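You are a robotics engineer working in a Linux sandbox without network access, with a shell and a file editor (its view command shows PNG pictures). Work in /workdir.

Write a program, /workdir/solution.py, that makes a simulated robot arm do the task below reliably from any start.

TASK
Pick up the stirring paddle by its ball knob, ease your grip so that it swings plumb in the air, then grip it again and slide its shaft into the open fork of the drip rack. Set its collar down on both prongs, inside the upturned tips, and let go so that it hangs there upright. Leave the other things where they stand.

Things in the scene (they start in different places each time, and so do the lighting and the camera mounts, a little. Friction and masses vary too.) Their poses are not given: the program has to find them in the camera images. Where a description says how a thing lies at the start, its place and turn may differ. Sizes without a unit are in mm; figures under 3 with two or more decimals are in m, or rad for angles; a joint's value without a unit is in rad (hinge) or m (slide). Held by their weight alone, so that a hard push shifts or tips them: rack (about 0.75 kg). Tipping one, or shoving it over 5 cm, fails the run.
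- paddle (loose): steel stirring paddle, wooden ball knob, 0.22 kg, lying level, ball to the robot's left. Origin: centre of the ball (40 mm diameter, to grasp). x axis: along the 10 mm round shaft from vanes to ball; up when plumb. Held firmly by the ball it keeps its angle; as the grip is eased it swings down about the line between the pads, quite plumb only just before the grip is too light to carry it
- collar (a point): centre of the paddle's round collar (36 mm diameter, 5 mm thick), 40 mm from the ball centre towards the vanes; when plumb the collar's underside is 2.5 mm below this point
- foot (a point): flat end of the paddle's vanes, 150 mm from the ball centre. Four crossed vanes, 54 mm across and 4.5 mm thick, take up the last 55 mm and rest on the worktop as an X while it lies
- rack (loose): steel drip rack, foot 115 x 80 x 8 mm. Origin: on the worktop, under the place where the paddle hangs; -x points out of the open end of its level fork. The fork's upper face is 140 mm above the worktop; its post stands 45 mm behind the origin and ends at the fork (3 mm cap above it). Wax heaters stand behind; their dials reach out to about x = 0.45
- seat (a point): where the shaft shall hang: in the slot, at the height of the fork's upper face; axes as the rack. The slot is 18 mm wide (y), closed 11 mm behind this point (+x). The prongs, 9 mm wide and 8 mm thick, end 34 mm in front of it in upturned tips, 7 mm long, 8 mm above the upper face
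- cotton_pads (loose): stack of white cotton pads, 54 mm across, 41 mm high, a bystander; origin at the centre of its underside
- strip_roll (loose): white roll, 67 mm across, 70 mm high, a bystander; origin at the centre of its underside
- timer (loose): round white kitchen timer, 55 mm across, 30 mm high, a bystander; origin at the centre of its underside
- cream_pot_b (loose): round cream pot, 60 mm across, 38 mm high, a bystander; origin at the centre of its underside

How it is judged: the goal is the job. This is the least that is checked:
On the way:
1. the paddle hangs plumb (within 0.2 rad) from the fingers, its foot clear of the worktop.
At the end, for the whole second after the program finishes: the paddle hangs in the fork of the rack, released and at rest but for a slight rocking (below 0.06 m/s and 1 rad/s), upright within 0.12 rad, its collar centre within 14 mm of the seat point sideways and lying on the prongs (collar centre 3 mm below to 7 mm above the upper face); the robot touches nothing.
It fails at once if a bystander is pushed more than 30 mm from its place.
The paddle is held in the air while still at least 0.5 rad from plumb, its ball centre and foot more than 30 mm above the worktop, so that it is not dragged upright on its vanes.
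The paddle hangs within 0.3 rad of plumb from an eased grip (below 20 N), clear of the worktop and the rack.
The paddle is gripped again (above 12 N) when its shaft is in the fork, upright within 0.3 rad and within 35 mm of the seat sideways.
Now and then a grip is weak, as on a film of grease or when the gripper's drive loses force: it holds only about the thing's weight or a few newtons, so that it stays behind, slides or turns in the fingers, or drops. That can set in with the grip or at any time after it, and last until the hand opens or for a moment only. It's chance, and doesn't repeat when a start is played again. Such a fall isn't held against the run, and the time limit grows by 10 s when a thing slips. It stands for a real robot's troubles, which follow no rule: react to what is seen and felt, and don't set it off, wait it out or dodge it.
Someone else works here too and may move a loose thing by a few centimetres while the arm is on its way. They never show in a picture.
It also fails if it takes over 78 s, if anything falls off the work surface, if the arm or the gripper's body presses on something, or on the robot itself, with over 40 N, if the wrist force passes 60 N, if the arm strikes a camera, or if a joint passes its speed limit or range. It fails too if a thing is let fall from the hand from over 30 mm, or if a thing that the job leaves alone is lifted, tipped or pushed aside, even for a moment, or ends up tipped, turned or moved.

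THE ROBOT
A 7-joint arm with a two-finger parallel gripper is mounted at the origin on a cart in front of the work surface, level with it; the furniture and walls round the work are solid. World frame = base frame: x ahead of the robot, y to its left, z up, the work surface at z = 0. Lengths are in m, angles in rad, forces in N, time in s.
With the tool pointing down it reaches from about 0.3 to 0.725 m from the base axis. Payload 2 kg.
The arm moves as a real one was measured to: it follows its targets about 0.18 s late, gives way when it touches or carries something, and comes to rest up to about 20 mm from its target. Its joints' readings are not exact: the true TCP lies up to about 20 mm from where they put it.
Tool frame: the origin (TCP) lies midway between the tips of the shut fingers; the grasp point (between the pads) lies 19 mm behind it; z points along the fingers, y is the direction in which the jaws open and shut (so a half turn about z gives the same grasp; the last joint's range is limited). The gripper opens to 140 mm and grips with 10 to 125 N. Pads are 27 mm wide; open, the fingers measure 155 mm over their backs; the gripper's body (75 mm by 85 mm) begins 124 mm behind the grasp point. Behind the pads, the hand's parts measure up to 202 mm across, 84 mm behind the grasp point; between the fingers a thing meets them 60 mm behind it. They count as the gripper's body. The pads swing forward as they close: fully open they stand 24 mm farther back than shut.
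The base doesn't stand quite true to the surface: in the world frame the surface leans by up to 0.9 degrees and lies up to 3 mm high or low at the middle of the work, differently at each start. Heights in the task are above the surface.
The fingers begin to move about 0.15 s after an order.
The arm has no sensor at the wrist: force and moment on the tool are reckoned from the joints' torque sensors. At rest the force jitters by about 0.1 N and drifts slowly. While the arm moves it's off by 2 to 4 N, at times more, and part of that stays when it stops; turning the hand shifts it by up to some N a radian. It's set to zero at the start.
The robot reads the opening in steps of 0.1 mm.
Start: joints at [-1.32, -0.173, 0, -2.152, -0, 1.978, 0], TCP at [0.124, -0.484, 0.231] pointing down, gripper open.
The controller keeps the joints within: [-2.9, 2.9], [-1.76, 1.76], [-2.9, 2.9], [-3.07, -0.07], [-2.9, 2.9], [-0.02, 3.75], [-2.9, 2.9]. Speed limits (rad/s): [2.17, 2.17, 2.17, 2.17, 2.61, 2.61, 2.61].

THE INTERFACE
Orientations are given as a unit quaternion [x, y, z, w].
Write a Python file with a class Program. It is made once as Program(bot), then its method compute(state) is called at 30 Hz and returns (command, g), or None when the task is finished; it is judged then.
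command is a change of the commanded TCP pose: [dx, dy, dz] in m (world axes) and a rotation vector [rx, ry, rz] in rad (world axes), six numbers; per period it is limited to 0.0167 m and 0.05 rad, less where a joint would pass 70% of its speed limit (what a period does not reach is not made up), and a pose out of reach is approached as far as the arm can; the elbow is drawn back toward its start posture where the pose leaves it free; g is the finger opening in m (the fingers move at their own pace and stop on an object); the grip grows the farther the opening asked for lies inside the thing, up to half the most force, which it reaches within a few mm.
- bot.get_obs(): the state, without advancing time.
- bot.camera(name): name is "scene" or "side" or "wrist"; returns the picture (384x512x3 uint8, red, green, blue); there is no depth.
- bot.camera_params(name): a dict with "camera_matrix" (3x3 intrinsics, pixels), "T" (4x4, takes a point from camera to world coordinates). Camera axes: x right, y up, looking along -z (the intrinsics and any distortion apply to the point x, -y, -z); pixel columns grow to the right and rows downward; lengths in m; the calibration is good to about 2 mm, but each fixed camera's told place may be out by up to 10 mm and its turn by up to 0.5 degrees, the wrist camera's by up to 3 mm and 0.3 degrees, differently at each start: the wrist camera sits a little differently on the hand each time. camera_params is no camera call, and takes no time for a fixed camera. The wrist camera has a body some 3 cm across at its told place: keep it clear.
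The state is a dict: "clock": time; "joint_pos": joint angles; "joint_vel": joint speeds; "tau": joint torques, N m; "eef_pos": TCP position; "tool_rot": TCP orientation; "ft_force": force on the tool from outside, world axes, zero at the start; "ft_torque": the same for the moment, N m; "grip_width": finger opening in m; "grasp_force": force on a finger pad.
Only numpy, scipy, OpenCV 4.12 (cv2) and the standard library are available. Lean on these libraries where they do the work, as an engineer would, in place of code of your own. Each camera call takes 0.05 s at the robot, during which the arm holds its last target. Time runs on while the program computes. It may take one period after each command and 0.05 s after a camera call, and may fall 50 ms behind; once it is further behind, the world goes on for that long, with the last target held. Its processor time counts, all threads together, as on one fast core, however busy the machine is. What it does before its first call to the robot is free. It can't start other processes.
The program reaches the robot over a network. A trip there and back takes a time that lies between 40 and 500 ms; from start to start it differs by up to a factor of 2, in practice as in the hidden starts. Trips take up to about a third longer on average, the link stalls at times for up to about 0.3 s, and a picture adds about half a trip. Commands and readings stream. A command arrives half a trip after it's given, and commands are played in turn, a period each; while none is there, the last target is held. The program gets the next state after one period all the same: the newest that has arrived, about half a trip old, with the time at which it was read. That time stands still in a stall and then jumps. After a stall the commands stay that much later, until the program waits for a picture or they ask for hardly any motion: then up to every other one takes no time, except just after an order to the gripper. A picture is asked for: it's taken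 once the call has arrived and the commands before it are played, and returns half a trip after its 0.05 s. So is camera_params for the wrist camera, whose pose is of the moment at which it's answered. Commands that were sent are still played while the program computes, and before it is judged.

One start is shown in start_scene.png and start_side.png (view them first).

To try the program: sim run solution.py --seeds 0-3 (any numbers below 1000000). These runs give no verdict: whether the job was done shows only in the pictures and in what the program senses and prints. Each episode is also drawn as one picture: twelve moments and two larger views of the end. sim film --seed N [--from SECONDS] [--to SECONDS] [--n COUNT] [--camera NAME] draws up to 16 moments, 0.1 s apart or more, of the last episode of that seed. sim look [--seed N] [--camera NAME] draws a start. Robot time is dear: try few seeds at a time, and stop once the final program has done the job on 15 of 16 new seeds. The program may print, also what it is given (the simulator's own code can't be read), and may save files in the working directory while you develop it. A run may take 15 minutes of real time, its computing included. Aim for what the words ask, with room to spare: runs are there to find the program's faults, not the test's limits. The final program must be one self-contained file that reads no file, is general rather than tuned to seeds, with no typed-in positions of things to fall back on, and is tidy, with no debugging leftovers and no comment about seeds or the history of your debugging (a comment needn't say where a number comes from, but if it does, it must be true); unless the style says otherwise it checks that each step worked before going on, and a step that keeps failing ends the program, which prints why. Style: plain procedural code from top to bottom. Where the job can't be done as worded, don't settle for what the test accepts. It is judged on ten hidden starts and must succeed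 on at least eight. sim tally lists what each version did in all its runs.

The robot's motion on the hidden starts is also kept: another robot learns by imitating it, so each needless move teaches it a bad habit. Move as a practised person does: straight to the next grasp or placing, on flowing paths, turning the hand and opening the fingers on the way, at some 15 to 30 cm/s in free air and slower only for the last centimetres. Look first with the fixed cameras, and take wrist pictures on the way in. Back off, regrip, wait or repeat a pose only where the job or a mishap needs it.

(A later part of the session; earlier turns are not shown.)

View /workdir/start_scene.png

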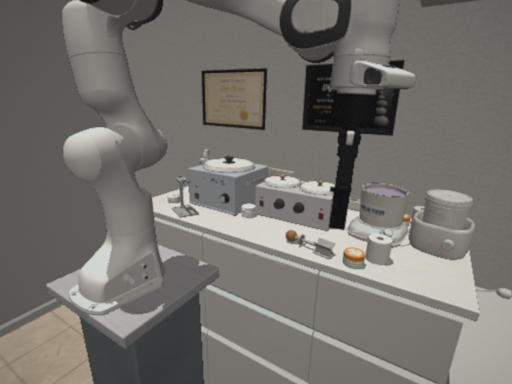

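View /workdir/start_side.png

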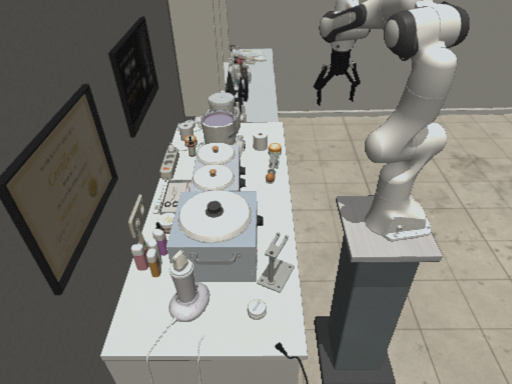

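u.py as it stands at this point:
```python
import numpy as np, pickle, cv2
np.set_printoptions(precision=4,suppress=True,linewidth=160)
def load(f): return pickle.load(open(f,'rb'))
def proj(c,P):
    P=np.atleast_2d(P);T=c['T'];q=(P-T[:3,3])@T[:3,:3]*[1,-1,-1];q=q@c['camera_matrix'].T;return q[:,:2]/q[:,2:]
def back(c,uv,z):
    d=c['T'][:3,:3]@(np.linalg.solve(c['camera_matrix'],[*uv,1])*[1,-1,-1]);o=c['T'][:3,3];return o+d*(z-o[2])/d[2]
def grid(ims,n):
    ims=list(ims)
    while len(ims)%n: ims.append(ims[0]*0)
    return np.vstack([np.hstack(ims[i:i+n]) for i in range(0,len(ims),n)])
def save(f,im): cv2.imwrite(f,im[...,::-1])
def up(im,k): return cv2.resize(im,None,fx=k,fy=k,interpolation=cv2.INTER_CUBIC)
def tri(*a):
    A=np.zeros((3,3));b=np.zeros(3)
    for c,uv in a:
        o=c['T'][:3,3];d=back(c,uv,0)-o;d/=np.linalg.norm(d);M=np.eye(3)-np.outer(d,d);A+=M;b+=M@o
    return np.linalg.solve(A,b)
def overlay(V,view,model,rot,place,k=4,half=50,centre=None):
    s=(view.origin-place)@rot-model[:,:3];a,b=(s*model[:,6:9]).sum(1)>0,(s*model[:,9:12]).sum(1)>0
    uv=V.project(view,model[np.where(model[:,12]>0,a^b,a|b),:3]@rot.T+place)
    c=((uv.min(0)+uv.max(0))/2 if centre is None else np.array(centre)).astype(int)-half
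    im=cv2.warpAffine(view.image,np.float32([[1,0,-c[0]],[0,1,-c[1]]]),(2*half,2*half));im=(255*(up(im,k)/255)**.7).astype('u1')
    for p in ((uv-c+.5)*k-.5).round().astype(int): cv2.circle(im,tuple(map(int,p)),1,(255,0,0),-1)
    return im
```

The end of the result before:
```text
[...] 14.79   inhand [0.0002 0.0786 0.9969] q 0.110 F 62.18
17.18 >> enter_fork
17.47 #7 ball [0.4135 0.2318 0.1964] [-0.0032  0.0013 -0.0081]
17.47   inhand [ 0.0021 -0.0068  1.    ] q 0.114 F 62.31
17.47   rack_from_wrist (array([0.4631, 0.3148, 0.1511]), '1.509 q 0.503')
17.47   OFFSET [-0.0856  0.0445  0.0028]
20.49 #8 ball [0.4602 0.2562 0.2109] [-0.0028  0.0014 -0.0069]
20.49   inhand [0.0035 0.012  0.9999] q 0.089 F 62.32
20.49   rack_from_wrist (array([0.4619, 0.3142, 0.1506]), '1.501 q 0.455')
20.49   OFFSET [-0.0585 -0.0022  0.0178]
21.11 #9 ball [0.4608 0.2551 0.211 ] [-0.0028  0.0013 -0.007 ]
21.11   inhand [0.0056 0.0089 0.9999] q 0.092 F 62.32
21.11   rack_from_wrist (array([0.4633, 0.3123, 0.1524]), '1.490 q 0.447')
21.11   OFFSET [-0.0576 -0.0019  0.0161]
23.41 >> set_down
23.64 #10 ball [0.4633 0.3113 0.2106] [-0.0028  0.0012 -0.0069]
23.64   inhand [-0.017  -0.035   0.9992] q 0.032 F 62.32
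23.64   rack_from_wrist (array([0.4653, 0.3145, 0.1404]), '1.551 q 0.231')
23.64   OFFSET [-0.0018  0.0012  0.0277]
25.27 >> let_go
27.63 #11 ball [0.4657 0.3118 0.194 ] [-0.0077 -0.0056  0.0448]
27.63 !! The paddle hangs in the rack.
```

```bash
cd /workdir; cat > show.py <<'E'
from u import *
import sys,solution as V
L,P=load('d/r%s.pkl'%sys.argv[1]);o=[]
for i in sys.argv[2:]:
    if ':' in i: L,P=load('d/r%s.pkl'%i.split(':')[0]);i=i.split(':')[1]
    v=P[int(i)];im=(255*(up(v.image,2)/255)**.8).astype('u1')
    for k,rot,place in v.fits:
        m=V.PADDLE if k=='P' else V.RACK;s=(v.origin-place)@rot-m[:,:3];a,b=(s*m[:,6:9]).sum(1)>0,(s*m[:,9:12]).sum(1)>0
        for p in (V.project(v,m[np.where(m[:,12]>0,a^b,a|b),:3]@rot.T+place)*2+.5).round().astype(int)[::2]: cv2.circle(im,tuple(map(int,p)),1,(255,0,0) if k=='P' else (0,0,255),-1)
    o.append(im[:640,300:800])
save('a.png',grid(o,min(4,len(o))))
E
cat > tr.py <<'E'
from u import *
import sys,solution as V
L,P=load('d/r%s.pkl'%sys.argv[1]);a,b=map(float,sys.argv[2:4])
for s,w,c,g,bi,le in L[::int(sys.argv[4])]:
    if a<s['clock']<b: print('%.2f'%s['clock'],(w[0]*1e3).round(1),'err',(V.twist(w,V.hand_pose(s))*1e3).round(1),'off',((c[0]-w[0])*1e3).round(),'F',s['ft_force'].round(1),'%.1f %.1f %.1f'%(g*1e3,s['grip_width']*1e3,s['grasp_force']))
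E
python3 show.py 3 11 12 13 14 7:3 7 9 10; python3 tr.py 7 4.5 8 4; python3 tr.py 7 17 28 4
```

View /workdir/a.png

View /workdir/pics/film_16_7.png

```text
4.78 [ 459.  -221.4   52.7] err [-1.3  1.3  1.3  3.6  3.5 -2.5] off [ 8. -1.  4.] F [-0.2  0.9  2. ] 56.0 56.0 0.0
4.91 [ 461.2 -221.    47.4] err [-3.   2.   6.7  3.8  3.4 -0.8] off [10. -4.  6.] F [-0.1  1.   2.2] 56.0 56.0 0.0
5.05 [ 464.4 -220.6   39.6] err [-5.7  1.8 14.7  3.7  2.8 -0.1] off [10. -4.  6.] F [-0.2  0.7  2.2] 56.0 56.0 0.0
5.18 [ 467.8 -220.3   30.9] err [-6.9 -0.7 24.5 -2.9 -3.7 -1.7] off [10. -4.  5.] F [-1.   1.2  2.3] 56.0 56.0 0.0
5.33 [ 470.8 -220.2   23. ] err [-6.8 -0.5 29.5 -5.9 -9.9 -0.9] off [ 9. -4.  5.] F [-1.5  0.3  1.8] 56.0 56.0 0.0
5.46 [ 472.8 -220.1   17.6] err [ -5.9   0.6  27.6  -6.1 -11.7   0.4] off [ 9. -5.  5.] F [-0.1  0.3  1. ] 56.0 56.0 0.0
5.58 [ 473.3 -220.1   16.2] err [ -4.1   1.2  20.3  -5.2 -10.    1.7] off [ 7. -5.  4.] F [-2.   1.   0.1] 56.0 56.0 0.0
5.72 [ 473.3 -220.1   16.2] err [-2.3  0.8 11.4 -3.8 -6.1  2.4] off [ 5. -6.  3.] F [ 0.3 -0.5  1. ] 56.0 56.0 0.0
5.85 [ 473.3 -220.1   16.2] err [-1.3 -0.   5.1 -2.  -1.1  2.3] off [ 4. -6.  3.] F [-0.3  1.1  0.5] 56.0 56.0 0.0
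5.97 [ 473.3 -220.1   16.2] err [-1.3 -0.9  2.3  0.4  2.4  0.3] off [ 5. -6.  3.] F [-0.1  0.6  1.1] 56.0 56.0 0.0
6.12 [ 473.3 -220.1   16.2] err [-1.8 -2.7  1.9  0.6  2.9 -3.2] off [ 7. -6.  3.] F [-0.3  0.4  1.5] 56.0 56.0 0.0
6.26 [ 473.3 -220.1   16.2] err [-1.8 -3.2  2.   0.5  2.6 -4.1] off [ 8. -4.  3.] F [-0.2  1.   1.1] 56.0 56.0 0.0
6.38 [ 473.3 -220.1   16.2] err [-1.4 -2.8  2.2  0.5  2.  -3.6] off [ 8. -4.  2.] F [-0.8  1.   1.4] 56.0 56.0 0.0
6.52 [ 473.3 -220.1   16.2] err [-0.6 -2.1  2.5 -0.2  0.5 -1.4] off [ 8. -3.  2.] F [-0.5  0.4  2.1] 56.0 56.0 0.0
6.65 [ 473.3 -220.1   16.2] err [ 0.1 -1.   2.6 -0.3 -0.5  0.7] off [ 8. -3.  2.] F [0.6 0.4 2.9] 56.0 56.0 0.0
6.78 [ 473.3 -220.1   16.2] err [ 0.5 -0.3  2.5 -0.4 -1.2  1.6] off [ 8. -3.  1.] F [0.5 0.5 2.3] 54.3 56.0 0.0
6.92 [ 473.3 -220.1   16.2] err [ 0.5 -0.1  2.1 -0.3 -1.4  1.9] off [ 8. -3.  1.] F [0.5 0.3 2.4] 47.3 56.0 0.0
7.04 [ 473.3 -220.1   16.2] err [ 0.4 -0.   1.7 -0.3 -1.1  1.8] off [ 8. -3.  1.] F [0.5 0.2 2.3] 40.4 56.0 0.0
7.19 [ 473.3 -220.1   16.2] err [ 0.2 -0.   1.3 -0.3 -0.7  1.7] off [ 8. -3.  1.] F [0.5 0.2 2.6] 33.5 49.4 0.0
7.32 [ 473.3 -220.1   16.2] err [ 0.2  0.   1.2 -0.3 -0.6  1.7] off [ 8. -3.  1.] F [0.5 0.2 2.6] 30.0 42.8 0.0
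7.45 [ 473.3 -220.1   16.2] err [ 0.7 -0.   1.6 -0.5 -1.5  1.6] off [ 8. -3.  1.] F [-0.7  1.3  5.2] 30.0 37.0 36.7
7.58 [ 473.3 -220.1   16.9] err [ 1.2 -0.2  1.3 -0.7 -2.3  1.3] off [ 8. -3.  2.] F [-0.1  0.4  3. ] 30.0 35.3 61.8
7.72 [ 471.1 -220.1   29.7] err [  3.3  -0.2 -11.6  -0.7  -2.3   1.3] off [-3.  6. -1.] F [-0.1  0.4  3. ] 30.0 35.3 61.8
7.85 [ 463.  -220.1   50.1] err [ 11.5  -0.3 -32.   -0.8  -2.4   1.3] off [-3.  6. -1.] F [-0.4  0.5  2.9] 30.0 35.3 61.8
7.98 [ 453.1 -220.1   68.4] err [ 21.1  -0.8 -50.   -6.1   1.3  11.6] off [-3.  5. -1.] F [0.4 0.5 0.9] 30.0 35.3 61.8
17.12 [420.  223.4 192.6] err [-11.1 -13.8  -8.3  -3.3   2.1  -2.2] off [-1.  5.  4.] F [-1.  -0.7 -3.6] 30.0 35.2 62.3
17.64 [422.7 224.8 193.2] err [-5.3  0.6 -5.4 11.4  5.6 -6. ] off [ 1. -2.  4.] F [ 0.7  0.  -1.6] 30.0 35.2 62.3
17.77 [432.3 230.1 195.5] err [-14.9  -5.1  -7.9  10.3   5.5  -4.2] off [ 2. -2.  5.] F [ 0.4 -0.1 -2.2] 30.0 35.2 62.3
17.91 [444.9 238.2 198.6] err [-26.1 -16.  -10.4  -3.7   0.2   6. ] off [ 2. -2.  6.] F [-1.   1.3 -2.1] 30.0 35.2 62.3
18.04 [455.9 247.7 201.2] err [-31.7 -25.4 -10.1 -14.8  -6.7  12. ] off [ 2. -2.  6.] F [-1.5 -0.7 -1.2] 30.0 35.2 62.3
18.18 [460.6 255.9 202.2] err [-26.6 -28.2  -6.4 -17.  -11.6  13.2] off [ 1. -0.  6.] F [-1.3 -1.3 -2.1] 30.0 35.2 62.3
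18.32 [460.8 257.3 202.3] err [-15.3 -21.2  -2.4 -14.6 -12.7  10.5] off [1. 1. 6.] F [-0.1 -0.8 -1.9] 30.0 35.2 62.3
18.45 [460.8 257.3 202.3] err [ -6.2 -10.7  -0.8 -10.1  -9.8   9.4] off [1. 1. 6.] F [ 0.2 -1.6 -2.1] 30.0 35.2 62.3
18.57 [460.8 257.3 202.3] err [-2.6 -2.3 -2.1 -5.3 -3.8  9. ] off [1. 1. 6.] F [-0.6 -1.1 -2. ] 30.0 35.2 62.3
18.71 [460.8 257.3 202.3] err [-1.7  0.5 -3.7 -2.2  1.9  7.2] off [ 2. -0.  7.] F [-0.9 -1.2 -2. ] 30.0 35.2 62.3
18.82 [460.8 257.3 202.3] err [-1.1 -0.6 -4.1 -1.1  4.4  3.3] off [ 3. -0.  9.] F [-0.2 -0.7 -2.2] 30.0 35.2 62.3
18.96 [460.8 257.3 202.3] err [ 0.1 -2.8 -3.4  0.4  5.5 -3.6] off [ 2.  1. 11.] F [-1.  -2.  -2.8] 30.0 35.2 62.3
19.12 [460.8 257.3 202.3] err [ 1.7 -3.6 -1.9  2.8  4.5 -9.5] off [ 1.  5. 14.] F [-0.  -2.5 -4.1] 30.0 35.2 62.3
19.24 [460.8 257.3 202.3] err [ 2.3 -2.1 -0.3  5.   2.5 -9.1] off [ 1.  4. 15.] F [ 0.8 -1.7 -3.8] 30.0 35.2 62.3
19.37 [460.8 257.3 202.3] err [ 1.8  1.5  1.2  6.9  0.3 -3.9] off [ 0.  2. 14.] F [ 0.6 -0.5 -3.1] 30.0 35.2 62.3
19.52 [460.8 257.3 202.3] err [ 0.9  5.3  2.5  6.8 -2.3  2.5] off [-1. -2. 12.] F [ 0.7 -0.4 -4. ] 30.0 35.2 62.3
19.64 [460.8 257.3 202.3] err [ 0.6  5.3  2.6  3.  -3.6  6.2] off [-2. -7.  9.] F [-0.2 -0.1 -4.2] 30.0 35.2 62.3
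19.78 [460.8 257.3 202.3] err [ 0.5  2.6  2.3 -3.5 -2.9  8.2] off [-2. -9.  8.] F [ 0.3  0.3 -4. ] 30.0 35.2 62.3
19.91 [460.8 257.3 202.3] err [ 0.8 -1.2  1.9 -8.4 -0.7  6.1] off [-1. -6.  8.] F [-0.2  0.5 -3.8] 30.0 35.2 62.3
20.05 [460.8 257.3 202.3] err [ 1.6 -5.   1.5 -9.8  2.   0.3] off [ 0. -1.  9.] F [ 0.1 -0.1 -2.5] 30.0 35.2 62.3
20.18 [460.8 257.3 202.3] err [ 2.1 -6.4  1.4 -9.1  2.8 -2.9] off [ 1.  6. 10.] F [ 0.5  0.  -2.3] 30.0 35.2 62.3
20.65 [460.4 255.2 202.4] err [-1.7  3.2  1.4 -8.1  4.2  2.4] off [ 3.  3. 10.] F [ 0.3 -0.5 -1.3] 30.0 35.2 62.3
20.77 [459.2 255.  203. ] err [ -0.6   3.7   0.8 -10.9   4.5   7.9] off [4. 9. 9.] F [ 0.1 -0.8 -1.2] 30.0 35.2 62.3
21.24 [459.4 257.5 203.1] err [ 0.8 -0.8  1.  -6.7  5.8 -0.8] off [3. 8. 5.] F [-0.7 -1.5 -1.2] 30.0 35.2 62.3
21.38 [460.  260.7 203.7] err [-0.6 -2.4  0.4 -6.5  5.8  1.2] off [ 6. 10.  7.] F [-0.8 -1.1 -1.6] 30.0 35.2 62.3
21.51 [460.7 266.5 204.4] err [-1.5 -8.  -0.3 -6.3  5.9  2.7] off [ 7. 11.  8.] F [-0.6 -1.3 -1.4] 30.0 35.2 62.3
21.65 [461.4 274.  204.6] err [ -2.  -14.5  -0.3  -5.1   4.5   3.7] off [ 7. 10.  8.] F [-0.7 -1.4 -2. ] 30.0 35.2 62.3
21.77 [462.2 282.4 204.7] err [ -2.2 -19.5   0.2  -2.2  -0.4   3.9] off [ 7. 10.  7.] F [ 0.2 -1.2 -2.1] 30.0 35.2 62.3
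21.92 [462.8 290.8 204.7] err [ -3.9 -21.6   0.2   0.2  -3.3   3.8] off [7. 8. 7.] F [ 1.2 -0.9 -2.2] 30.0 35.2 62.3
22.05 [463.5 298.3 204.8] err [ -5.2 -21.6   0.2   2.3  -3.9   4. ] off [7. 6. 6.] F [ 0.8 -1.4 -2.5] 30.0 35.2 62.3
22.18 [463.9 304.2 204.8] err [ -5.7 -19.1   0.2   4.4  -3.1   4.1] off [6. 4. 6.] F [-0.7 -1.1 -3.7] 30.0 35.2 62.3
22.31 [464.2 307.5 204.8] err [ -5.4 -14.6  -0.2   6.3  -1.8   4.3] off [6. 2. 5.] F [-0.  -0.9 -2.1] 30.0 35.2 62.3
22.44 [464.2 308.  204.8] err [-4.6 -8.1 -1.3  6.4 -0.5  5. ] off [5. 1. 4.] F [ 0.8 -0.4 -1.4] 30.0 35.2 62.3
22.58 [464.2 308.  204.8] err [-3.3 -3.5 -2.6  2.4 -1.   6.7] off [ 3. -1.  4.] F [ 0.1  0.5 -1.9] 30.0 35.2 62.3
22.72 [464.2 308.  204.8] err [-2.5 -1.2 -3.9  0.4 -0.2  7.2] off [ 4. -2.  5.] F [ 1.3  0.9 -2.4] 30.0 35.2 62.3
22.85 [464.2 308.  204.8] err [-1.7 -1.4 -4.8 -0.7  0.6  6. ] off [ 5. -2.  5.] F [ 1.4  0.4 -2.5] 30.0 35.2 62.3
22.98 [464.2 308.  204.8] err [-0.6 -2.5 -4.9 -1.   0.6  3.7] off [ 5. -1.  6.] F [ 0.4 -0.2 -1.6] 30.0 35.2 62.3
23.11 [464.2 308.  204.8] err [ 0.8 -3.3 -4.3 -0.5 -0.6  1.1] off [4. 1. 7.] F [ 0.3 -0.1 -1.6] 30.0 35.2 62.3
23.23 [464.2 308.  204.8] err [ 1.5 -3.1 -3.5  0.3 -2.   0.1] off [4. 2. 8.] F [ 0.8  0.1 -2.4] 30.0 35.2 62.3
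23.38 [464.2 308.  204.8] err [ 1.2 -1.4 -2.5  1.1 -3.1  1.2] off [3. 2. 8.] F [-0.2 -0.3 -3.1] 30.0 35.2 62.3
23.87 [464.4 308.1 203.3] err [ 0.   1.1  0.8  3.4 -3.5 -1.3] off [3. 2. 8.] F [ 0.4 -0.3 -4.6] 30.0 35.2 62.3
24.00 [464.7 308.4 199.7] err [ -0.2   0.6   4.4   8.4  -5.4 -10.8] off [3. 1. 8.] F [-0.  -0.  -4.9] 30.0 35.2 62.3
24.14 [465.1 308.8 194.8] err [ -0.6  -0.4   8.8  13.5  -7.7 -22.6] off [4. 2. 9.] F [-0.  -0.3 -4.6] 30.0 35.2 62.3
24.27 [465.5 309.3 189.5] err [ -1.2  -1.1  12.2  15.7 -10.2 -31.3] off [6. 3. 9.] F [-0.3  0.5 -3.5] 30.0 35.2 62.3
24.38 [465.9 309.7 184.9] err [ -2.   -1.1  14.2  16.6 -11.  -37.7] off [ 7.  3. 10.] F [-0.2 -0.1 -4.1] 30.0 35.2 62.3
24.53 [466.2 309.9 181.7] err [ -2.4  -0.8  12.3  11.9  -9.  -37.7] off [ 8.  4. 10.] F [-0.3 -1.8 -3. ] 30.0 35.2 62.3
24.67 [466.3 310.  180.9] err [ -2.1  -0.4   8.4   5.4  -5.6 -29.8] off [ 9.  4. 10.] F [-1.  -0.4 -1.6] 30.0 35.2 62.3
24.80 [466.3 310.  178.9] err [  0.2   0.9   9.4   3.   -7.  -20.3] off [9. 3. 7.] F [-1.3 -2.2  3.2] 30.0 35.2 62.7
24.93 [466.3 310.  176.9] err [  1.5   1.8  11.4   3.   -8.2 -14.8] off [6. 1. 2.] F [-1.1 -2.3  3.6] 30.0 35.2 62.7
25.07 [466.3 310.  174.9] err [  1.6   1.7  13.4   2.9  -8.2 -13.6] off [ 5. -1.  1.] F [-2.1 -2.5  5.2] 30.0 35.2 62.8
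25.21 [466.3 310.  172.9] err [  1.8   1.4  15.2   2.7  -8.  -13.7] off [ 4. -1.  1.] F [-2.9 -2.1  8.2] 30.0 35.2 63.0
25.32 [466.3 310.  172.4] err [  2.    1.1  15.6   2.6  -8.  -13.6] off [ 4. -1.  1.] F [-3.  -1.4  9.7] 38.1 35.2 63.1
25.47 [466.3 310.  172.4] err [  2.1   1.   15.6   2.5  -8.  -12.5] off [ 4. -1.  1.] F [-3.1 -1.5 11.2] 42.0 35.2 63.1
25.60 [466.3 310.  172.4] err [  1.9   0.9  15.2   2.1  -7.5 -11.5] off [ 4. -1.  1.] F [-3.  -1.8 11.8] 75.0 37.1 33.0
25.73 [466.3 310.  172.4] err [  1.6   0.1  13.8   0.7  -5.3 -11.5] off [ 4. -1.  1.] F [ 1.  -1.1  4.1] 75.0 40.7 0.4
25.87 [466.3 310.  172.4] err [  0.2  -2.4   6.9  -5.6   5.7 -12.3] off [ 4. -1.  1.] F [ 0.9 -0.5  0.6] 75.0 46.4 0.0
26.01 [466.3 306.1 181. ] err [-0.1 -1.2 -8.  -2.4  4.3 -0.5] off [ 4.  3. 15.] F [-0.3 -0.1  0. ] 75.0 74.8 0.0
26.14 [466.3 306.1 199.3] err [ -0.2  -2.  -27.9  -3.9   6.8  -0.9] off [ 4.  7. 21.] F [-0.8 -0.4  0. ] 75.0 74.9 0.0
26.27 [466.3 306.1 222.3] err [  1.9  -0.8 -48.3  -1.2   2.2  -1. ] off [ 4.  7. 21.] F [-1.5 -1.  -2.8] 75.0 74.9 0.0
26.40 [466.3 306.1 240.6] err [  6.6   4.  -49.7   6.1  -9.2   2.5] off [ 3.  7. 21.] F [ 0.  -0.  -1.1] 75.0 74.9 0.0
26.53 [466.3 306.1 245.8] err [  7.4   6.9 -29.5  10.2 -15.3   7.6] off [ 2.  5. 21.] F [ 0.1 -0.2 -1. ] 75.0 74.9 0.0
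26.68 [466.3 306.1 245.8] err [  6.8   7.2  -2.4  13.3 -20.1  10.5] off [ 2.  4. 20.] F [ 1.9 -2.  -1.1] 75.0 74.9 0.0
26.80 [466.3 306.1 245.8] err [  6.6   6.1  13.4  15.7 -24.2  10.1] off [ 2.  3. 21.] F [ 1.1 -0.1  0.2] 75.0 74.9 0.0
26.93 [466.3 306.1 245.8] err [  6.4   4.7  17.3  15.8 -24.5   8.6] off [ 1.  1. 18.] F [ 1.4 -0.4 -0.6] 75.0 74.9 0.0
27.07 [466.3 306.1 245.8] err [  6.    3.2  16.9  14.1 -21.5   6.7] off [-5. -3.  2.] F [ 1.1 -0.2 -0.2] 75.0 74.9 0.0
27.20 [466.3 306.1 245.8] err [  5.3   1.4  16.5  11.9 -17.7   4.8] off [-5. -2. -7.] F [ 1.2 -0.3  0.4] 75.0 74.9 0.0
27.34 [466.3 306.1 245.8] err [ 2.4 -1.2 11.6  4.7 -5.5  3.6] off [-2.  1. -8.] F [1.4 0.4 1.1] 75.0 74.9 0.0
```

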